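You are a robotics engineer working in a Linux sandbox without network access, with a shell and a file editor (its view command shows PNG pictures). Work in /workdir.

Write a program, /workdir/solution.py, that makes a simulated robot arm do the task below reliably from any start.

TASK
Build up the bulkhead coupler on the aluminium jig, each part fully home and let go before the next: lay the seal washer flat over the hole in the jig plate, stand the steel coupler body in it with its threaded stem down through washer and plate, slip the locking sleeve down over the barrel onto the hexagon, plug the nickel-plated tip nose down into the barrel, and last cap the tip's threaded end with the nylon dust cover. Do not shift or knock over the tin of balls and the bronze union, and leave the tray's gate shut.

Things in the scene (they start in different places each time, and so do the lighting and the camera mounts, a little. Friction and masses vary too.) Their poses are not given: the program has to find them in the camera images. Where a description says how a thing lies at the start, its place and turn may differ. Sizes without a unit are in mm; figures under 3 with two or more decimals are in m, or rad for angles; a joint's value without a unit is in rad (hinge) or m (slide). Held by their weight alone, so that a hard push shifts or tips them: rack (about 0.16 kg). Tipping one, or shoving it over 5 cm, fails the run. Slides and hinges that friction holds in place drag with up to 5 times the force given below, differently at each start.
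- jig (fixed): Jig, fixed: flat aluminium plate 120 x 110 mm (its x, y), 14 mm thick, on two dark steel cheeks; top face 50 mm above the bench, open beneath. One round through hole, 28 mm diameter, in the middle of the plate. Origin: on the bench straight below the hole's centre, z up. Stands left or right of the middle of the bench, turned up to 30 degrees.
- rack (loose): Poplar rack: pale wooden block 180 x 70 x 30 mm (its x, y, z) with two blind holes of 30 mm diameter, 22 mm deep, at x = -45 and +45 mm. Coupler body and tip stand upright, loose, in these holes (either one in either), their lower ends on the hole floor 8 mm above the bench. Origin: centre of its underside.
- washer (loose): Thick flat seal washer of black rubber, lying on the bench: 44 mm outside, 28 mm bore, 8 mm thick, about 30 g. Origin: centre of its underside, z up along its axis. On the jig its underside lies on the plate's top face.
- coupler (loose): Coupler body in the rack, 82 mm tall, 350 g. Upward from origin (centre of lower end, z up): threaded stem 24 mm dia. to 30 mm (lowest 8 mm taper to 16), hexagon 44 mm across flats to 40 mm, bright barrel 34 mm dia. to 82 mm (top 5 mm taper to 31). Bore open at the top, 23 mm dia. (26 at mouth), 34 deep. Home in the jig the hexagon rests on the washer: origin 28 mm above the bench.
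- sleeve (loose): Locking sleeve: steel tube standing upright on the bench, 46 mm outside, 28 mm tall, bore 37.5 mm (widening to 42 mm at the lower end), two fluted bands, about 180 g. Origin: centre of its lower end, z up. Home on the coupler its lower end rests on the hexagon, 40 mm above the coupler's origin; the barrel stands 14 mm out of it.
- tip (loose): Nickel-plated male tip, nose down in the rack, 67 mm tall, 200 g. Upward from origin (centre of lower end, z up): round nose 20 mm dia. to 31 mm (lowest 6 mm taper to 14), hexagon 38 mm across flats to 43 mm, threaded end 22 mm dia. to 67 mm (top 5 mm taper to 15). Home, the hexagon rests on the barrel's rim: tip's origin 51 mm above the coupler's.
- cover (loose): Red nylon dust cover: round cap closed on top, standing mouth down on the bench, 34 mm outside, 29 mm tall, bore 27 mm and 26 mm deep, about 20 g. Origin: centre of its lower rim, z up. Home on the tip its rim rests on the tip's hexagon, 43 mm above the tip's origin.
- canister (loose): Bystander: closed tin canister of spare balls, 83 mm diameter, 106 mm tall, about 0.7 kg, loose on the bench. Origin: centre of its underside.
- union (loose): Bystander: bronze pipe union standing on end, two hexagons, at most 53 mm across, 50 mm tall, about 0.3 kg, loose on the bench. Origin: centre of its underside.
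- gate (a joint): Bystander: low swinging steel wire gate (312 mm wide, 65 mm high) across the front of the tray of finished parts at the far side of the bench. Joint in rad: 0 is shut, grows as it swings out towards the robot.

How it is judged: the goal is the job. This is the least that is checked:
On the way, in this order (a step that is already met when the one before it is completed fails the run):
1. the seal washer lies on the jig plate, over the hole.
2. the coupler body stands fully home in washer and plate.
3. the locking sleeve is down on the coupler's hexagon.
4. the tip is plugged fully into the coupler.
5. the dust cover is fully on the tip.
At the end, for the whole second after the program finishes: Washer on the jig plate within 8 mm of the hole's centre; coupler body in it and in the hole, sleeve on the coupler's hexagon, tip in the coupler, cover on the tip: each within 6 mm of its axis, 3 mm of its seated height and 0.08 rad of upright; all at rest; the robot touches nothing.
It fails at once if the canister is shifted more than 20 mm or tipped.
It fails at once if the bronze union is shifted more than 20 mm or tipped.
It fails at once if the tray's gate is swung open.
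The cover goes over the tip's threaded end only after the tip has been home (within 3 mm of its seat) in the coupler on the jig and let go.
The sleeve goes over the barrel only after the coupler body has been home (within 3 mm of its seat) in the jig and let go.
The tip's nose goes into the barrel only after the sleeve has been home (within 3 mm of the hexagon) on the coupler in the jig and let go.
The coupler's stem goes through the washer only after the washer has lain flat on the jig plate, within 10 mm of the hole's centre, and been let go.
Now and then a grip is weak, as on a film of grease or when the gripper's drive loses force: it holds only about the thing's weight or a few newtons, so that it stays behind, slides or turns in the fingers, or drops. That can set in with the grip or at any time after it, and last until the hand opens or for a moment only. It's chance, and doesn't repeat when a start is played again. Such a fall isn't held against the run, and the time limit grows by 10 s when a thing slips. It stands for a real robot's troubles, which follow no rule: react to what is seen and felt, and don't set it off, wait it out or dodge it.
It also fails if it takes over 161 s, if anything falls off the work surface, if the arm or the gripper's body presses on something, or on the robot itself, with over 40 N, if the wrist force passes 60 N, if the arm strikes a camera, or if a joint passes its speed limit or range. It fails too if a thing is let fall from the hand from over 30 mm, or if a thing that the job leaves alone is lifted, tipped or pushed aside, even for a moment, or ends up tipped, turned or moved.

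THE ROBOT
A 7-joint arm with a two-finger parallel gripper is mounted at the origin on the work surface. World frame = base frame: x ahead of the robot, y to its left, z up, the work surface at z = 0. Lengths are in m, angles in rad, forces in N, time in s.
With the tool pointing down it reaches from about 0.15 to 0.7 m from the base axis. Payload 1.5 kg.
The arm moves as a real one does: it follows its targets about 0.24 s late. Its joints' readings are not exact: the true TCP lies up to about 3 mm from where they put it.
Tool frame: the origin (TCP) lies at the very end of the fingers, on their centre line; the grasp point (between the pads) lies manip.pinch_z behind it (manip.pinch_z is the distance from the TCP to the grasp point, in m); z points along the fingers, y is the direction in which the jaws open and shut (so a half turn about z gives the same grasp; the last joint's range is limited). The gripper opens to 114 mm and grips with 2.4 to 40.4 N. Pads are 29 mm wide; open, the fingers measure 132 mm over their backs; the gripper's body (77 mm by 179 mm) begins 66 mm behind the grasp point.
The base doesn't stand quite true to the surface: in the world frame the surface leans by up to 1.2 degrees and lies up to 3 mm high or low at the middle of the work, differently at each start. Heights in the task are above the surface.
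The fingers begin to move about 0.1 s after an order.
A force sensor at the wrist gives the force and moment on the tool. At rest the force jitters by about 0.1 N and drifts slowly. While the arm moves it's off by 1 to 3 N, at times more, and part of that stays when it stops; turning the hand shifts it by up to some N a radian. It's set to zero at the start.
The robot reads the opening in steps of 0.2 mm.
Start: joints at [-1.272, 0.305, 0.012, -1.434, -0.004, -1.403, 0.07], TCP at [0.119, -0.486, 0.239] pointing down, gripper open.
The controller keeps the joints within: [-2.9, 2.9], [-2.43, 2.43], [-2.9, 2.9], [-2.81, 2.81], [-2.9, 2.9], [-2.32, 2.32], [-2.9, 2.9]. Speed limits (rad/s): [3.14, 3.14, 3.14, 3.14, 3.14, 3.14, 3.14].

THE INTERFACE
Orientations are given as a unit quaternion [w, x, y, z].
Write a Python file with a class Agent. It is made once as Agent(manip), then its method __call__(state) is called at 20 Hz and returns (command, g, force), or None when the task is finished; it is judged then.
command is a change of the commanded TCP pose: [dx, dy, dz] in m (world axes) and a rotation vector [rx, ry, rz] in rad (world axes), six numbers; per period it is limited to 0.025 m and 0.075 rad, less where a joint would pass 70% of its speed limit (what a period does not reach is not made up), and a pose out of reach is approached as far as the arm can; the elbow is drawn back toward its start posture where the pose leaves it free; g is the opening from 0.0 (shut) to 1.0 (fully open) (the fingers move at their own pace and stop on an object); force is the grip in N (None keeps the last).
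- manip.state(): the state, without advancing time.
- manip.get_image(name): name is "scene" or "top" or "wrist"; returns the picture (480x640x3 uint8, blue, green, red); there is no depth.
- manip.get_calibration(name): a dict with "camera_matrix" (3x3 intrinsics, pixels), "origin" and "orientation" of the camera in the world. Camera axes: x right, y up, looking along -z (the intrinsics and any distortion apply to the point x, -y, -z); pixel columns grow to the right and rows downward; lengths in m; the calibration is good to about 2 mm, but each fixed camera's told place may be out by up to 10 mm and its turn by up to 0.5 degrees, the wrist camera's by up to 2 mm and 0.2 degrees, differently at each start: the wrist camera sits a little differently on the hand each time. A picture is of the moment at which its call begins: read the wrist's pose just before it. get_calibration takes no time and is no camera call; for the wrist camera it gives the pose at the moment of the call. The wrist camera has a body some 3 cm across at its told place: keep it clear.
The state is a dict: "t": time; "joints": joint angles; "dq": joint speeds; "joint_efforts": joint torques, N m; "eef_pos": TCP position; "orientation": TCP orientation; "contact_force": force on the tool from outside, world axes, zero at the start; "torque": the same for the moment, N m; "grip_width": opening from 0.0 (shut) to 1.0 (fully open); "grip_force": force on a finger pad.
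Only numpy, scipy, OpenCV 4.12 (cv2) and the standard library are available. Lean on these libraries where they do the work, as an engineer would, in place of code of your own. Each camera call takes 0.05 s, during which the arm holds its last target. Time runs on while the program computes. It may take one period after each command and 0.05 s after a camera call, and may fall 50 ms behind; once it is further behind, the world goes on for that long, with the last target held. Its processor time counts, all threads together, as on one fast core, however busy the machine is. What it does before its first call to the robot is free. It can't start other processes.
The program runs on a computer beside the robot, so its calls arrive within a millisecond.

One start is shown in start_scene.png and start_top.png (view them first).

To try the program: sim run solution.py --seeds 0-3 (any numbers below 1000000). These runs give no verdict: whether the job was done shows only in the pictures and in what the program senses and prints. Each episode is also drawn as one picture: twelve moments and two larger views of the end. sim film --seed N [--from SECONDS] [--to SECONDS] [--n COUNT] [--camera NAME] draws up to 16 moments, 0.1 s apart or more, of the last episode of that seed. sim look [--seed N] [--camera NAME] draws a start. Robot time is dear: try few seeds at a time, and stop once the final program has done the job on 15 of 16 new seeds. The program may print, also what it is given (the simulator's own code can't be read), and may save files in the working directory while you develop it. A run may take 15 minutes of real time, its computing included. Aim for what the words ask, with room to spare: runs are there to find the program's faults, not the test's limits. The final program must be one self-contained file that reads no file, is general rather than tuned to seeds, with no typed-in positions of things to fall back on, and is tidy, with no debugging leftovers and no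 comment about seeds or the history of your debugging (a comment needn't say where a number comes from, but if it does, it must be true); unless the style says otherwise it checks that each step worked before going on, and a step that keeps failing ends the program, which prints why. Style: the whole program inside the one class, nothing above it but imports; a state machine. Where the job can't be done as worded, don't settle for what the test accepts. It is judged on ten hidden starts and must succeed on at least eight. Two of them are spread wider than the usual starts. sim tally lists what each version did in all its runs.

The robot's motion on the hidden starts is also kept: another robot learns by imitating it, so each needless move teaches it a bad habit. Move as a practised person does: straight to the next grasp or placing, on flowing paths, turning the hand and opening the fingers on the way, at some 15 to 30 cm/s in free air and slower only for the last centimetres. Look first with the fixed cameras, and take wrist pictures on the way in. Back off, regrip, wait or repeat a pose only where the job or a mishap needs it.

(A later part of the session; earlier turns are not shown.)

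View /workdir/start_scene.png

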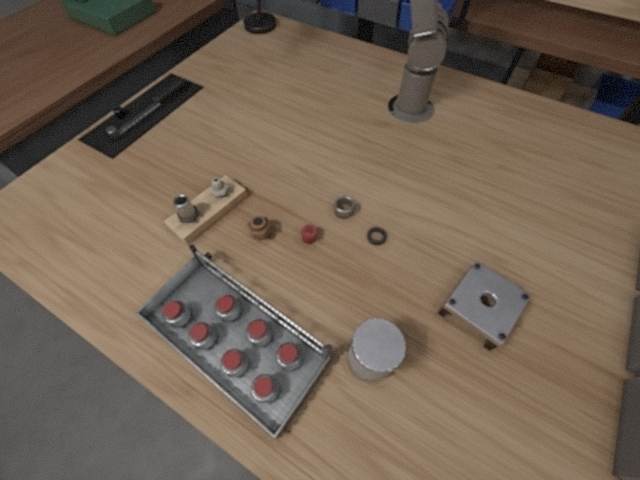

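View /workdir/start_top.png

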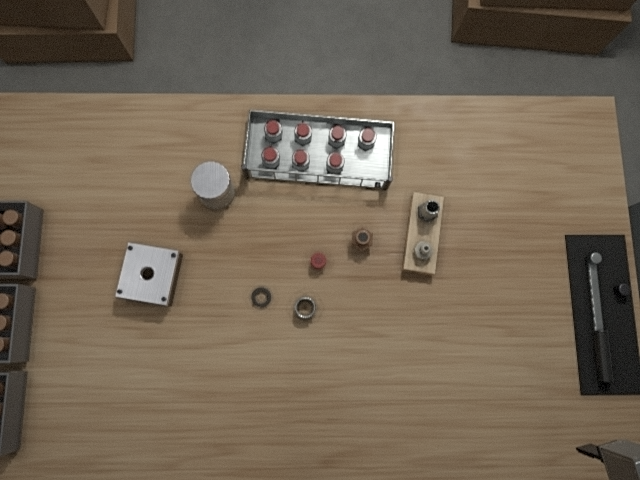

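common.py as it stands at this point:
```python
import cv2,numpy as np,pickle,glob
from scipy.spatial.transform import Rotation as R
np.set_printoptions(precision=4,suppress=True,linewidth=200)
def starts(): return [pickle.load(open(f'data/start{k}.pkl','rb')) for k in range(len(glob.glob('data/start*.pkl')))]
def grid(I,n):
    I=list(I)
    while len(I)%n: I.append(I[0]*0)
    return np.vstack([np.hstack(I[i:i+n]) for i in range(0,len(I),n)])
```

```bash
cd /workdir; python3 -c "
from common import *
log,pics,res=pickle.load(open('data/probe1.pkl','rb'))
for i,l in enumerate(log):
  if (i<125 and i%3==0) or l['tag'] in('touch','close') or (l['tag'] in ('lift','open') and i%3==0):
    print(l['tag'],round(l['t'],2),(l['cp']*1e3).round(1),((l['eef_pos']-l['cp'])*1e3).round(1),l['contact_force'].round(1),l['torque'].round(2),round(l['grip_width']*114,1),round(l['grip_force'],1), (R.from_quat(l['orientation'],scalar_first=True)*R.from_euler('x',np.pi)).as_rotvec().round(3))
"
```

View /workdir/pics/film_25_0.png

```text
tip 0.0 [ 123.  -483.6  236.4] [-0.4 -0.1  0.1] [0. 0. 0.] [-0.   -0.   -0.01] 114.0 0.0 [ 0.006 -0.001 -1.324]
tip 0.47 [ 128.5 -481.6  235.7] [-6.1 -2.1  1. ] [ 0.2 -0.2 -0.3] [ 0.01 -0.   -0.01] 111.5 0.0 [ 0.005 -0.001 -1.324]
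tip 0.62 [ 140.  -477.6  234.1] [-17.8  -6.8   3.6] [-0.3  0.1 -0.4] [ 0.01 -0.01 -0.  ] 96.3 0.0 [-0.002 -0.    -1.323]
tip 0.78 [ 156.8 -471.7  231.7] [-31.4 -11.6   5.9] [-1.5  0.2  0.6] [ 0.01  0.03 -0.01] 81.7 0.0 [-0.006  0.    -1.313]
tip 0.93 [ 178.2 -464.2  228.7] [-38.5 -13.4   6.9] [-0.4 -0.4 -1. ] [ 0.03 -0.   -0.01] 79.8 0.0 [-0.004  0.003 -1.274]
tip 1.07 [ 203.6 -455.4  225.2] [-46.5 -16.8   8.1] [-0.5  1.2  0.2] [ 0.    0.03 -0.  ] 79.8 0.0 [-0.005  0.002 -1.225]
tip 1.23 [ 232.3 -445.3  221.2] [-53.  -19.4   9. ] [-0.   0.2 -0.3] [-0.    0.01  0.01] 79.8 0.0 [-0.006  0.001 -1.164]
tip 1.38 [ 263.5 -434.4  216.8] [-58.7 -21.6  11.1] [-0.8  1.7 -1.4] [0.02 0.02 0.02] 79.8 0.0 [-0.007 -0.001 -1.092]
tip 1.52 [ 296.7 -422.8  212.1] [-63.2 -23.3  12.8] [-1.4  0.8  0.5] [-0.01 -0.   -0.  ] 79.8 0.0 [-0.009 -0.003 -1.012]
tip 1.68 [ 331.2 -410.7  207.3] [-67.5 -23.1  10.6] [-1.1 -0.7 -0.4] [0.02 0.02 0.  ] 79.8 0.0 [-0.005  0.002 -0.925]
tip 1.82 [ 366.2 -398.5  202.4] [-70.  -23.5  10.1] [-1.   0.4  0.1] [ 0.02  0.02 -0.  ] 79.8 0.0 [-0.005  0.004 -0.833]
tip 1.98 [ 401.1 -386.3  197.5] [-70.6 -23.7  10.2] [-1.2 -1.1 -0. ] [0.02 0.02 0.01] 79.8 0.0 [-0.005  0.004 -0.737]
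tip 2.12 [ 435.2 -374.4  192.8] [-68.9 -23.2  10.2] [-2.3  0.2  0.4] [0.02 0.02 0.02] 79.8 0.0 [-0.005  0.003 -0.638]
tip 2.27 [ 467.8 -362.9  188.2] [-66.  -21.5  10. ] [-0.1  0.5  0.7] [0.01 0.03 0.02] 79.8 0.0 [-0.005  0.002 -0.539]
tip 2.42 [ 498.3 -352.3  184. ] [-63.  -20.4   9.6] [-1.3 -0.1 -1.2] [0.01 0.01 0.01] 79.8 0.0 [-0.005  0.001 -0.445]
tip 2.58 [ 526.  -342.6  180.1] [-58.4 -18.6   9. ] [-2.4 -0.6  0.4] [0.   0.04 0.01] 79.8 0.0 [-0.005  0.001 -0.355]
tip 2.73 [ 550.1 -334.2  176.7] [-52.  -16.5   8.1] [-0.7  0.6 -1.8] [-0.02  0.04  0.01] 79.8 0.0 [-0.006 -0.001 -0.271]
tip 2.88 [ 570.1 -327.2  173.9] [-44.1 -14.    7.1] [-1.4 -1.3 -0. ] [0.02 0.04 0.02] 79.8 0.0 [-0.006 -0.004 -0.196]
tip 3.02 [ 585.2 -321.9  171.8] [-35.8 -10.9   5.9] [-1.9 -2.   1.7] [0.   0.03 0.02] 79.8 0.0 [-0.006 -0.004 -0.131]
tip 3.17 [ 594.8 -318.6  170.5] [-26.4  -7.5   4.4] [-2.  -1.  -0.9] [0.   0.03 0.01] 79.8 0.0 [-0.006 -0.004 -0.078]
tip 3.33 [ 598.1 -317.4  170. ] [-15.6  -3.3   3. ] [-0.9 -1.8 -0.5] [-0.    0.05  0.01] 79.8 0.0 [-0.005 -0.004 -0.038]
tip 3.48 [ 598.1 -317.4  170. ] [-6.7 -0.4  2.4] [-1.7 -0.3 -0.3] [0.03 0.03 0.01] 79.8 0.0 [-0.004 -0.005 -0.015]
tip 3.62 [ 598.1 -317.4  170. ] [-4.5 -1.7  2.2] [-2.2 -1.1 -0.6] [-0.02  0.06  0.01] 79.8 0.0 [-0.006 -0.003 -0.008]
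tip 3.77 [ 598.1 -317.4  170. ] [-4.1 -2.5  2.1] [-2.1 -1.  -0.2] [-0.02  0.07  0.01] 79.8 0.0 [-0.006 -0.003 -0.007]
tip 3.98 [ 598.1 -317.4  167.1] [-3.5 -2.1  5. ] [-2.2 -1.  -0.2] [-0.02  0.05  0.02] 79.8 0.0 [-0.005 -0.003 -0.006]
tip 4.17 [ 598.1 -317.4  154. ] [-3.7 -1.9 17. ] [-2.1 -1.  -0. ] [-0.01  0.05  0.02] 79.8 0.0 [-0.005 -0.002 -0.006]
tip 4.33 [ 598.1 -317.4  134.6] [-2.7 -2.6 31.5] [-2.4 -0.9  0.3] [-0.01  0.05  0.01] 79.8 0.0 [-0.006 -0.005 -0.007]
tip 4.53 [ 598.1 -317.4  113.6] [-3.1 -2.  35.2] [-1.6 -0.2 -0.2] [-0.01  0.05 -0.  ] 79.8 0.0 [-0.005 -0.003 -0.006]
tip 4.72 [ 598.1 -317.4   95.7] [-3.3 -1.8 31.3] [-1.8 -0.9 -0.1] [-0.01  0.05  0.01] 79.8 0.0 [-0.005 -0.002 -0.006]
tip 4.92 [ 598.1 -317.4   85.8] [-3.3 -1.9 21.1] [-1.6 -0.7  0.2] [-0.    0.05  0.01] 79.8 0.0 [-0.005 -0.002 -0.006]
tip 5.08 [ 598.1 -317.4   85. ] [-3.4 -1.8 10.9] [-1.9 -1.5 -1. ] [-0.03  0.06  0.02] 79.8 0.0 [-0.005 -0.002 -0.006]
tip 5.22 [ 598.1 -317.4   85. ] [-3.4 -1.8  5. ] [-1.6 -1.5 -0.1] [-0.    0.05  0.02] 79.8 0.0 [-0.005 -0.002 -0.006]
tip 5.38 [ 598.1 -317.4   85. ] [-3.3 -1.9  3.1] [-2.  -0.7 -0.1] [-0.01  0.06  0.02] 79.8 0.0 [-0.005 -0.003 -0.006]
tip 5.53 [ 598.1 -317.4   87. ] [-3.4 -1.9  0.4] [-2.  -1.1  0.1] [-0.01  0.04  0.01] 79.8 0.0 [-0.005 -0.003 -0.006]
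tip 5.72 [ 598.1 -317.4  110.5] [ -3.8  -1.6 -23.7] [-1.7 -1.2  0.1] [-0.01  0.04  0.01] 79.8 0.0 [-0.005 -0.002 -0.005]
tip 5.88 [ 598.1 -317.4  144.5] [ -5.2  -0.6 -52.7] [-1.7 -1.5 -0.5] [0.01 0.04 0.01] 79.8 0.0 [-0.001  0.006 -0.005]
tip 6.03 [ 598.1 -317.4  168. ] [ -4.1  -1.7 -53.4] [-1.9 -0.4  0.9] [-0.    0.05  0.02] 79.8 0.0 [-0.002  0.005 -0.006]
coupler 6.17 [ 590.5 -319.2  170. ] [  4.3  -1.7 -27.4] [-2.9 -1.3  1.9] [-0.02  0.07  0.01] 79.8 0.0 [-0.005  0.001 -0.007]
coupler 6.33 [ 560.7 -326.4  170. ] [ 32.4   6.3 -10.4] [-2.8 -1.9  0.8] [-0.04  0.05  0.02] 79.8 0.0 [-0.005 -0.    -0.005]
coupler 6.47 [ 527.3 -334.4  170. ] [53.7 13.  -1. ] [-2.3 -0.7  0.3] [0.02 0.02 0.03] 79.8 0.0 [-0.004 -0.006 -0.   ]
coupler 6.62 [ 511.5 -338.2  170. ] [42.8  9.1  1.9] [-2.4 -0.9  0.2] [-0.02  0.06  0.01] 79.8 0.0 [-0.006 -0.005 -0.001]
coupler 6.78 [ 511.5 -338.2  170. ] [14.4  2.1  3. ] [-3.3 -0.9 -0.4] [ 0.03  0.12 -0.  ] 79.8 0.0 [-0.004  0.001 -0.005]
touch 26.62 [439.6 -26.   19.5] [-3.3 -1.9  2.8] [-2.2 -1.1 -0. ] [-0.02  0.05  0.01] 79.8 0.0 [-0.005 -0.003 -0.006]
touch 26.73 [439.6 -26.   19. ] [-3.3 -1.8  3.1] [-2.2 -1.1 -0. ] [-0.01  0.06  0.02] 79.8 0.0 [-0.005 -0.003 -0.005]
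touch 26.77 [439.6 -26.   18.5] [-3.3 -1.8  3.6] [-2.2 -1.1 -0.2] [-0.01  0.06  0.  ] 79.8 0.0 [-0.005 -0.003 -0.005]
touch 26.82 [439.6 -26.   18. ] [-3.3 -1.8  4. ] [-2.4 -1.2 -0.1] [-0.01  0.05  0.02] 79.8 0.0 [-0.005 -0.003 -0.005]
touch 26.88 [439.6 -26.   17.5] [-3.3 -1.8  4.3] [-2.3 -1.1 -0.1] [-0.01  0.06  0.01] 79.8 0.0 [-0.005 -0.003 -0.006]
touch 26.93 [439.6 -26.   17. ] [-3.3 -1.8  4.5] [-2.3 -0.8 -0.1] [-0.    0.06  0.01] 79.8 0.0 [-0.005 -0.003 -0.005]
touch 26.98 [439.6 -26.   16.5] [-3.3 -1.8  4.6] [-2.3 -1.1  0. ] [-0.01  0.06  0.04] 79.8 0.0 [-0.005 -0.003 -0.005]
touch 27.02 [439.6 -26.   16. ] [-3.3 -1.8  4.7] [-2.  -1.2 -0.1] [-0.01  0.06  0.  ] 79.8 0.0 [-0.005 -0.003 -0.005]
touch 27.07 [439.6 -26.   15.5] [-3.4 -1.8  4.7] [-1.7 -0.9 -0.1] [-0.03  0.05  0.02] 79.8 0.0 [-0.005 -0.003 -0.006]
touch 27.12 [439.6 -26.   15. ] [-3.4 -1.8  4.8] [-1.8 -0.9 -0.3] [-0.02  0.05  0.01] 79.8 0.0 [-0.005 -0.003 -0.006]
touch 27.18 [439.6 -26.   14.5] [-3.4 -1.8  4.8] [-2.  -1.   0.1] [-0.    0.06  0.01] 79.8 0.0 [-0.005 -0.003 -0.006]
touch 27.23 [439.6 -26.   14. ] [-3.4 -1.8  4.8] [-2.  -0.8 -0.1] [-0.01  0.05  0.02] 79.8 0.0 [-0.005 -0.003 -0.006]
touch 27.27 [439.6 -26.   13.5] [-3.4 -1.9  4.8] [-1.7 -0.9 -0.3] [-0.    0.05  0.01] 79.8 0.0 [-0.005 -0.003 -0.006]
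touch 27.32 [439.6 -26.   13. ] [-3.4 -1.8  4.8] [-1.6 -0.6 -0.3] [-0.02  0.05 -0.01] 79.8 0.0 [-0.005 -0.003 -0.006]
touch 27.38 [439.6 -26.   12.5] [-3.4 -1.9  4.8] [-1.8 -0.8 -0.3] [-0.02  0.05  0.02] 79.8 0.0 [-0.005 -0.003 -0.006]
touch 27.43 [439.6 -26.   12. ] [-3.4 -1.9  4.9] [-1.9 -0.8 -0. ] [0.   0.04 0.01] 79.8 0.0 [-0.005 -0.003 -0.006]
touch 27.48 [439.6 -26.   11.5] [-3.4 -1.9  4.9] [-2.1 -0.6  0.1] [0.   0.05 0.01] 79.8 0.0 [-0.005 -0.003 -0.006]
touch 27.52 [439.6 -26.   11. ] [-3.4 -1.9  4.9] [-1.7 -0.7  0.1] [0.   0.05 0.01] 79.8 0.0 [-0.005 -0.003 -0.006]
touch 27.57 [439.6 -26.   10.5] [-3.4 -1.9  4.9] [-2.  -0.6  0.2] [0.   0.03 0.01] 79.8 0.0 [-0.005 -0.003 -0.006]
touch 27.62 [439.6 -26.   10. ] [-3.4 -1.9  4.9] [-2.1 -0.8  0.3] [-0.02  0.05  0.01] 79.8 0.0 [-0.005 -0.003 -0.006]
touch 27.68 [439.6 -26.    9.5] [-3.4 -1.9  4.9] [-2.2 -0.7 -0.3] [-0.01  0.05  0.01] 79.8 0.0 [-0.005 -0.003 -0.006]
touch 27.73 [439.6 -26.    9. ] [-3.4 -1.9  4.9] [-2.2 -0.7 -0.2] [-0.01  0.05  0.01] 79.8 0.0 [-0.005 -0.003 -0.006]
touch 27.77 [439.6 -26.    8.5] [-3.4 -1.9  4.9] [-2.1 -0.8  0. ] [-0.01  0.07  0.01] 79.8 0.0 [-0.005 -0.003 -0.006]
touch 27.82 [439.6 -26.    8. ] [-3.4 -1.9  4.9] [-2.1 -0.9  0. ] [-0.02  0.06  0.01] 79.8 0.0 [-0.005 -0.003 -0.006]
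touch 27.88 [439.6 -26.    7.5] [-3.4 -1.9  4.9] [-2.2 -1.1  0.1] [-0.01  0.06  0.03] 79.8 0.0 [-0.005 -0.003 -0.006]
touch 27.93 [439.6 -26.    7. ] [-3.4 -1.9  4.9] [-2.  -1.1 -0.1] [-0.01  0.06  0.  ] 79.8 0.0 [-0.005 -0.003 -0.006]
touch 27.98 [439.6 -26.    6.5] [-3.4 -1.9  4.9] [-2.2 -1.  -0.2] [-0.01  0.06  0.02] 79.8 0.0 [-0.005 -0.003 -0.006]
touch 28.02 [439.6 -26.    6. ] [-3.4 -1.9  4.9] [-1.9 -0.7  0.2] [-0.01  0.06  0.02] 79.8 0.0 [-0.005 -0.003 -0.006]
touch 28.07 [439.6 -26.    5.5] [-3.3 -2.   4.9] [-2.  -0.9  0.4] [-0.    0.06  0.02] 79.8 0.0 [-0.006 -0.003 -0.006]
touch 28.12 [439.6 -26.    5. ] [-3.4 -2.   4.9] [-1.9 -0.6  0.1] [-0.    0.07  0.03] 79.8 0.0 [-0.006 -0.003 -0.006]
touch 28.18 [439.6 -26.    4.5] [-3.4 -2.   4.9] [-1.9 -0.7 -0.1] [-0.    0.04  0.03] 79.8 0.0 [-0.006 -0.003 -0.006]
touch 28.23 [439.6 -26.    4. ] [-3.4 -2.   4.9] [-2.3 -0.7  0. ] [-0.    0.05  0.01] 79.8 0.0 [-0.006 -0.003 -0.006]
touch 28.27 [439.6 -26.    3.5] [-3.4 -2.   4.9] [-2.4 -0.9 -0.2] [-0.01  0.06  0.01] 79.8 0.0 [-0.006 -0.003 -0.006]
touch 28.32 [439.6 -26.    3. ] [-3.4 -2.   4.9] [-2.1 -0.7  0.1] [0.01 0.06 0.  ] 79.8 0.0 [-0.006 -0.003 -0.006]
touch 28.38 [439.6 -26.    2.5] [-3.4 -2.   4.9] [-1.7 -0.8  0.2] [-0.01  0.04  0.01] 79.8 0.0 [-0.006 -0.003 -0.006]
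touch 28.43 [439.6 -26.    2. ] [-3.4 -2.   4.9] [-2.2 -1.   0.3] [-0.01  0.04  0.02] 79.8 0.0 [-0.006 -0.003 -0.006]
touch 28.48 [439.6 -26.    1.5] [-3.4 -2.   4.9] [-2.1 -1.2 -0.1] [-0.01  0.03  0.01] 79.8 0.0 [-0.006 -0.003 -0.006]
touch 28.52 [439.6 -26.    1. ] [-3.4 -2.   4.9] [-2.  -1.1 -0.1] [-0.02  0.06 -0.  ] 79.8 0.0 [-0.006 -0.003 -0.006]
touch 28.57 [439.6 -26.    0.5] [-3.4 -2.   4.9] [-1.5 -1.  -0.2] [-0.01  0.04  0.01] 79.8 0.0 [-0.006 -0.003 -0.006]
touch 28.62 [439.6 -26.   -0. ] [-3.4 -2.   4.9] [-1.8 -0.9 -0.3] [-0.    0.04  0.01] 79.8 0.0 [-0.006 -0.003 -0.006]
touch 28.68 [439.6 -26.   -0.5] [-3.4 -1.9  4.9] [-1.7 -1.   0.3] [-0.01  0.05  0.03] 79.8 0.0 [-0.006 -0.003 -0.006]
touch 28.73 [439.6 -26.   -0.5] [-3.4 -2.   4.4] [-1.9 -0.9  3.8] [0.14 0.04 0.  ] 79.8 2.3 [-0.005 -0.003 -0.006]
touch 28.77 [439.6 -26.   -0.5] [-3.4 -1.9  4.4] [-2.  -0.7  5.3] [0.23 0.07 0.01] 79.8 2.7 [-0.005 -0.002 -0.006]
touch 28.82 [439.6 -26.   -0.5] [-3.4 -1.9  4.4] [-2.  -0.8  7. ] [0.33 0.05 0.01] 79.8 3.6 [-0.005 -0.002 -0.006]
touch 28.88 [439.6 -26.   -0.5] [-3.4 -1.9  4.4] [-2.  -0.7  8.3] [0.39 0.06 0.02] 79.8 4.2 [-0.005 -0.002 -0.006]
touch 28.93 [439.6 -26.   -0.5] [-3.3 -2.   4.4] [-2.  -0.6  9.4] [0.46 0.12 0.01] 79.8 4.7 [-0.005 -0.002 -0.005]
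touch 28.98 [439.6 -26.   -0.5] [-3.3 -2.   4.3] [-2.2 -0.4 10. ] [0.48 0.17 0.  ] 79.8 5.0 [-0.005 -0.002 -0.005]
touch 29.02 [439.6 -26.   -0.5] [-3.3 -1.9  4.3] [-2.5 -0.4 10.4] [0.51 0.2  0.04] 79.8 5.2 [-0.005 -0.002 -0.004]
touch 29.07 [439.6 -26.   -0.5] [-3.3 -2.   4.3] [-2.5 -0.6 10.6] [0.52 0.22 0.02] 79.8 5.3 [-0.005 -0.002 -0.004]
touch 29.12 [439.6 -26.   -0.5] [-3.3 -1.9  4.3] [-2.6 -0.5 10.8] [0.54 0.23 0.03] 79.8 5.4 [-0.005 -0.002 -0.004]
touch 29.18 [439.6 -26.   -0.5] [-3.3 -1.9  4.3] [-2.7 -0.6 10.9] [0.53 0.25 0.02] 79.8 5.4 [-0.005 -0.002 -0.004]
touch 29.23 [439.6 -26.   -0.5] [-3.3 -1.9  4.3] [-2.9 -0.7 10.8] [0.54 0.26 0.02] 79.8 5.4 [-0.005 -0.002 -0.004]
touch 29.27 [439.6 -26.   -0.5] [-3.3 -2.   4.4] [-2.8 -0.8 11. ] [0.51 0.26 0.02] 79.8 5.5 [-0.005 -0.002 -0.004]
touch 29.32 [439.6 -26.   -0.5] [-3.3 -2.   4.3] [-2.7 -0.8 11.2] [0.52 0.27 0.03] 79.8 5.5 [-0.005 -0.002 -0.004]
touch 29.38 [439.6 -26.   -0.5] [-3.3 -1.9  4.3] [-2.9 -0.7 11.1] [0.51 0.27 0.04] 79.8 5.5 [-0.005 -0.002 -0.004]
touch 29.43 [439.6 -26.   -0.5] [-3.3 -2.   4.3] [-2.9 -0.7 11.2] [0.52 0.26 0.04] 79.8 5.6 [-0.005 -0.002 -0.004]
touch 29.48 [439.6 -26.   -0.2] [-3.3 -2.   4. ] [-2.8 -0.7 11.1] [0.51 0.28 0.02] 79.8 5.6 [-0.005 -0.002 -0.004]
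touch 29.52 [439.6 -26.    0.5] [-3.3 -2.   3.3] [-2.8 -0.7 11.1] [0.52 0.27 0.05] 79.8 5.6 [-0.005 -0.002 -0.004]
touch 29.57 [439.6 -26.    1.5] [-3.3 -1.9  2.3] [-2.9 -0.8 11.2] [0.51 0.29 0.03] 79.8 5.6 [-0.005 -0.002 -0.004]
touch 29.62 [439.6 -26.    2.5] [-3.3 -2.   1.4] [-2.8 -0.7 11.1] [0.52 0.27 0.03] 79.8 5.6 [-0.005 -0.002 -0.004]
touch 29.68 [439.6 -26.    3.2] [-3.3 -1.9  0.6] [-2.9 -0.7 11.2] [0.51 0.28 0.04] 79.8 5.6 [-0.005 -0.002 -0.004]
touch 29.73 [439.6 -26.    3.5] [-3.3 -2.   0.3] [-2.6 -0.7 10.9] [0.49 0.23 0.02] 79.8 5.5 [-0.005 -0.002 -0.004]
touch 29.77 [439.6 -26.    3.5] [-3.3 -1.9  0.3] [-2.2 -0.4 10.5] [0.48 0.11 0.01] 79.8 5.1 [-0.005 -0.002 -0.005]
touch 29.82 [439.6 -26.    3.5] [-3.4 -1.9  0.3] [-1.8 -0.5 10.1] [0.46 0.03 0.02] 79.8 5.0 [-0.005 -0.002 -0.007]
touch 29.88 [439.6 -26.    3.5] [-3.4 -1.9  0.3] [-1.8 -0.5 10. ] [0.46 0.05 0.01] 79.8 5.0 [-0.005 -0.002 -0.006]
touch 29.93 [439.6 -26.    3.5] [-3.4 -2.   0.3] [-1.8 -0.6  9.9] [0.45 0.06 0.03] 79.8 5.0 [-0.005 -0.002 -0.006]
touch 29.98 [439.6 -26.    3.5] [-3.4 -1.9  0.3] [-1.8 -0.5 10. ] [0.48 0.03 0.01] 79.8 5.0 [-0.005 -0.002 -0.006]
touch 30.02 [439.6 -26.    3.5] [-3.4 -2.   0.3] [-1.8 -0.6  9.4] [0.44 0.05 0.02] 79.8 4.7 [-0.005 -0.002 -0.006]
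touch 30.07 [439.6 -26.    3.5] [-3.4 -1.9  0.3] [-1.7 -0.7  9. ] [0.41 0.04 0.03] 79.8 4.5 [-0.005 -0.002 -0.006]
touch 30.12 [439.6 -26.    3.5] [-3.4 -1.9  0.3] [-1.8 -0.6  8.7] [0.4  0.05 0.02] 79.8 4.3 [-0.005 -0.002 -0.006]
touch 30.18 [439.6 -26.    3.5] [-3.4 -1.9  0.4] [-1.7 -0.7  8.6] [0.39 0.05 0.  ] 79.8 4.3 [-0.005 -0.002 -0.006]
touch 30.23 [439.6 -26.    3.5] [-3.4 -1.9  0.4] [-1.6 -0.7  8.4] [0.39 0.01 0.01] 79.8 4.2 [-0.005 -0.002 -0.007]
close 30.27 [439.6 -26.    3.5] [-3.4 -2.   0.3] [-1.6 -0.7  8.5] [0.37 0.02 0.01] 79.8 4.2 [-0.005 -0.002 -0.007]
close 30.38 [439.6 -26.    3.5] [-3.4 -2.   0.4] [-1.5 -0.7  8.3] [ 0.39 -0.    0.01] 79.8 4.1 [-0.005 -0.002 -0.007]
close 30.43 [439.6 -26.    3.5] [-3.4 -1.9  0.4] [-1.6 -0.6  8.2] [0.4  0.01 0.  ] 79.8 4.1 [-0.005 -0.002 -0.007]
close 30.48 [439.6 -26.    3.5] [-3.4 -0.8  0.2] [-2.   2.1  7.8] [0.88 0.01 0.01] 77.3 4.1 [-0.003 -0.002 -0.007]
close 30.52 [439.6 -26.    3.5] [-3.4  1.4  0.1] [-1.7  5.2  9. ] [1.58 0.01 0.02] 72.8 4.6 [ 0.001 -0.001 -0.007]
close 30.57 [439.6 -26.    3.5] [-3.3  3.9 -0.1] [-1.4  7.   8.5] [2.14 0.   0.01] 67.7 4.4 [ 0.005 -0.001 -0.006]
close 30.62 [439.6 -26.    3.5] [-3.4  5.5 -0.1] [-2.   8.   8.7] [2.15 0.02 0.  ] 62.2 4.4 [ 0.006 -0.001 -0.006]
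close 30.68 [439.6 -26.    3.5] [-3.3  5.4 -0.1] [-1.9  7.3  8.6] [1.98 0.01 0.02] 56.7 4.2 [ 0.006 -0.001 -0.006]
close 30.73 [439.6 -26.    3.5] [-3.4  5.3 -0.1] [-1.9  7.2  8.3] [1.92 0.02 0.01] 51.0 4.1 [ 0.006 -0.001 -0.006]
close 30.77 [439.6 -26.    3.5] [-3.3  5.2 -0.1] [-1.9  7.3  8.1] [1.82 0.01 0.02] 45.3 4.0 [ 0.005 -0.001 -0.006]
close 30.82 [439.6 -26.    3.5] [-3.4  5.  -0.1] [-1.7  6.5  7.8] [1.73 0.   0.01] 42.7 20.0 [ 0.005 -0.001 -0.006]
close 30.88 [439.6 -26.    3.5] [-3.4  5.  -0.1] [-1.7  6.5  7.8] [ 1.7   0.01 -0.01] 42.7 20.1 [ 0.005 -0.001 -0.006]
close 30.93 [439.6 -26.    3.5] [-3.4  5.  -0.1] [-1.7  6.4  7.9] [1.69 0.01 0.02] 42.7 20.2 [ 0.005 -0.001 -0.006]
close 30.98 [439.6 -26.    3.5] [-3.4  5.  -0.1] [-1.8  6.3  7.9] [1.69 0.01 0.01] 42.7 20.2 [ 0.005 -0.001 -0.006]
close 31.02 [439.6 -26.    3.5] [-3.4  5.  -0.1] [-1.7  6.4  7.7] [1.67 0.01 0.02] 42.7 20.2 [ 0.005 -0.001 -0.006]
close 31.07 [439.6 -26.    3.5] [-3.4  5.  -0.1] [-1.8  6.3  7.9] [1.68 0.02 0.01] 42.7 20.2 [ 0.005 -0.001 -0.006]
close 31.12 [439.6 -26.    3.5] [-3.4  5.  -0.1] [-1.7  6.4  7.9] [1.69 0.02 0.02] 42.7 20.2 [ 0.005 -0.001 -0.006]
close 31.18 [439.6 -26.    3.5] [-3.4  5.  -0.1] [-1.7  6.5  7.8] [1.69 0.01 0.02] 42.7 20.1 [ 0.005 -0.001 -0.006]
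close 31.23 [439.6 -26.    3.5] [-3.4  5.  -0.1] [-1.7  6.4  7.9] [1.69 0.02 0.01] 42.7 20.1 [ 0.005 -0.001 -0.006]
close 31.27 [439.6 -26.    3.5] [-3.4  5.  -0.1] [-1.7  6.4  7.7] [1.7  0.02 0.02] 42.7 20.2 [ 0.005 -0.001 -0.006]
close 31.32 [439.6 -26.    3.5] [-3.4  5.  -0.1] [-1.7  6.4  7.8] [1.71 0.01 0.02] 42.7 20.2 [ 0.005 -0.001 -0.006]
close 31.38 [439.6 -26.    3.5] [-3.4  5.  -0.1] [-1.7  6.4  7.8] [1.69 0.01 0.02] 42.7 20.2 [ 0.005 -0.001 -0.006]
close 31.43 [439.6 -26.    3.5] [-3.4  5.  -0.1] [-1.7  6.3  7.8] [1.69 0.03 0.02] 42.7 20.2 [ 0.005 -0.001 -0.006]
close 31.48 [439.6 -26.    3.5] [-3.4  5.  -0.1] [-1.7  6.4  7.9] [1.7  0.   0.01] 42.7 20.2 [ 0.005 -0.001 -0.006]
close 31.52 [439.6 -26.    3.5] [-3.4  5.  -0.1] [-1.7  6.4  7.8] [1.69 0.02 0.01] 42.7 20.2 [ 0.005 -0.001 -0.006]
lift 31.68 [439.6 -26.   10.6] [-3.4  5.  -7.3] [-1.7  6.4  7.8] [1.69 0.02 0.02] 42.7 20.2 [ 0.005 -0.001 -0.006]
lift 31.82 [439.6 -26.   39.8] [ -5.4   0.1 -35.7] [-1.3 -1.2 -1. ] [-0.09  0.05  0.02] 42.5 20.0 [-0.003  0.004 -0.001]
lift 31.98 [439.6 -26.   75. ] [ -8.5  -2.4 -56.8] [-3.1 -1.  -0.8] [-0.03  0.06  0.02] 42.5 20.0 [-0.004  0.013 -0.004]
lift 32.12 [439.6 -26.   98.1] [ -4.9  -1.2 -52.5] [-2.5 -0.1 -0. ] [-0.01  0.04  0.02] 42.5 20.0 [-0.004  0.004 -0.003]
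lift 32.27 [439.6 -26.  100. ] [ -4.2  -1.7 -25.8] [-2.1 -1.4 -1.2] [-0.01  0.03  0.03] 42.5 20.0 [-0.004  0.002 -0.004]
lift 32.42 [439.6 -26.  100. ] [-4.3 -1.8 -8.9] [-2.4 -1.4  0.3] [-0.02  0.05  0.02] 42.5 20.0 [-0.004  0.001 -0.004]
lift 32.62 [441.9 -16.3 100. ] [ -6.4 -11.6  -1. ] [-1.9 -1.2 -0.1] [-0.02  0.05  0.01] 42.5 20.0 [-0.005 -0.    -0.005]
lift 32.83 [448.    8.4 100. ] [-10.8 -32.8   1.4] [-1.7 -1.5 -0.1] [-0.02  0.06  0.01] 42.5 20.0 [-0.006 -0.002 -0.012]
lift 32.98 [456.2  41.6 100. ] [-15.9 -53.2   3.4] [-1.8 -1.4 -0.1] [-0.03  0.05  0.03] 42.5 20.0 [-0.006 -0.004 -0.011]
lift 33.17 [464.9  77.1 100. ] [-16.3 -55.6   4.4] [-0.2 -0.8  0.8] [-0.02  0.03  0.01] 42.5 20.0 [-0.005 -0.006 -0.006]
lift 33.33 [472.5 108.2 100. ] [-16.7 -59.7   4.5] [-0.9 -1.5 -0.5] [-0.02  0.07  0.01] 42.5 20.0 [-0.005 -0.008 -0.005]
lift 33.52 [477.5 128.6 100. ] [-12.7 -41.8   4.6] [-3.  -0.9  0.2] [-0.    0.06  0.03] 42.5 20.0 [-0.003 -0.008 -0.004]
lift 33.73 [478.6 133.  100. ] [ -6.9 -17.3   4.3] [-2.6 -0.1 -0.7] [0.05 0.04 0.02] 42.5 20.0 [-0.003 -0.008 -0.004]
lift 33.88 [478.6 133.  100. ] [-4.7 -6.8  3.2] [-1.5 -1.2  0.1] [0.01 0.05 0.03] 42.5 20.0 [-0.004 -0.005 -0.004]
lift 34.02 [478.6 133.  100. ] [-3.8 -3.6  2.4] [-2.1 -1.3  0.1] [0.01 0.03 0.02] 42.5 20.0 [-0.005 -0.004 -0.005]
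lift 34.17 [478.6 133.  100. ] [-3.5 -2.2  2.1] [-2.1 -1.2 -0.3] [-0.    0.05  0.01] 42.5 20.0 [-0.005 -0.003 -0.005]
lift 34.38 [478.6 133.   80. ] [-3.5 -1.6 21.9] [-1.8 -1.  -0. ] [-0.02  0.05  0.02] 42.5 20.0 [-0.005 -0.003 -0.005]
lift 34.58 [478.6 133.   60. ] [-0.5 -0.9 31.4] [-2.9 -1.5 -0.4] [-0.01  0.06  0.02] 42.5 20.0 [-0.003 -0.009 -0.006]
lift 34.73 [478.6 133.   60. ] [-2.6 -1.5 15.3] [-1.7 -1.   0. ] [-0.02  0.05  0.02] 42.5 20.0 [-0.005 -0.003 -0.006]
lift 34.88 [478.6 133.   60. ] [-3.  -1.7  6.3] [-2.3  0.1 -0.2] [-0.    0.05  0.  ] 42.5 20.0 [-0.005 -0.003 -0.006]
lift 35.02 [478.6 133.   60. ] [-2.8 -1.7  3.5] [-1.8 -0.7 -0.9] [-0.    0.05  0.01] 42.5 20.0 [-0.005 -0.004 -0.006]
open 35.23 [478.6 133.   60. ] [-3.1 -1.8  2.4] [-1.9 -0.9 -0.4] [-0.01  0.04  0.01] 42.5 20.0 [-0.005 -0.003 -0.006]
open 35.38 [478.6 133.   60. ] [-3.1 -1.9  2.3] [-1.8 -0.8 -0.2] [-0.01  0.05  0.01] 49.5 0.0 [-0.005 -0.003 -0.006]
open 35.52 [478.6 133.   60. ] [-3.3 -1.9  2.1] [-1.9 -1.  -0. ] [-0.    0.04  0.02] 65.8 0.0 [-0.005 -0.003 -0.006]
open 35.67 [478.6 133.   60. ] [-3.4 -1.9  2. ] [-1.9 -1.1 -0.1] [-0.01  0.04  0.01] 78.7 0.0 [-0.005 -0.003 -0.006]
open 35.83 [478.6 133.   60. ] [-3.6 -2.   1.9] [-2.  -0.9 -0.2] [-0.02  0.06  0.  ] 79.8 0.0 [-0.005 -0.002 -0.006]
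open 35.98 [478.6 133.   67.8] [-3.7 -2.  -6. ] [-2.  -1.1  0. ] [-0.02  0.04  0.03] 79.8 0.0 [-0.006 -0.002 -0.006]
open 36.12 [478.6 133.   98.9] [ -5.4  -2.6 -36.9] [-2.5 -1.2 -0.3] [-0.    0.07  0.02] 79.8 0.0 [-0.007  0.003 -0.006]
open 36.33 [478.6 133.  133.6] [ -4.7  -2.4 -53.3] [-1.5 -1.9 -0.9] [0.   0.05 0.  ] 79.8 0.0 [-0.008  0.003 -0.006]
open 36.52 [478.6 133.  150. ] [ -3.2  -1.9 -34.2] [ 0.2 -1.9  0.2] [-0.01  0.06  0.02] 79.8 0.0 [-0.006 -0.    -0.006]
open 36.67 [478.6 133.  150. ] [ -3.1  -2.  -13.7] [-1.2 -1.3 -0.2] [-0.02  0.05  0.02] 79.8 0.0 [-0.006 -0.001 -0.006]
open 36.83 [478.6 133.  150. ] [-3.4 -2.1 -3.6] [-1.8 -1.   0.3] [-0.03  0.05  0.02] 67.7 0.0 [-0.006 -0.001 -0.006]
open 36.98 [478.6 133.  150. ] [-3.6 -2.  -0. ] [-1.7 -0.6  0.1] [0.   0.03 0.  ] 50.8 0.0 [-0.006 -0.002 -0.006]
open 37.12 [478.6 133.  150. ] [-3.6 -2.   1.2] [-2. -1.  0.] [-0.01  0.05  0.01] 34.0 0.0 [-0.006 -0.002 -0.006]
open 37.27 [478.6 133.  150. ] [-3.5 -2.   1.7] [-1.9 -1.1  0. ] [-0.02  0.04  0.02] 17.0 0.0 [-0.006 -0.002 -0.006]
open 37.42 [478.6 133.  150. ] [-3.4 -2.   1.9] [-1.8 -1.1 -0. ] [-0.03  0.06  0.02] 2.0 0.0 [-0.006 -0.002 -0.006]
open 37.58 [478.6 133.  150. ] [-3.3 -2.   2. ] [-1.9 -1.2 -0. ] [-0.01  0.04 -0.01] 0.5 0.0 [-0.005 -0.003 -0.006]
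open 37.73 [478.6 133.  150. ] [-3.3 -1.9  2. ] [-1.8 -1.2  0. ] [-0.01  0.04  0.01] 0.5 0.0 [-0.005 -0.003 -0.005]
```

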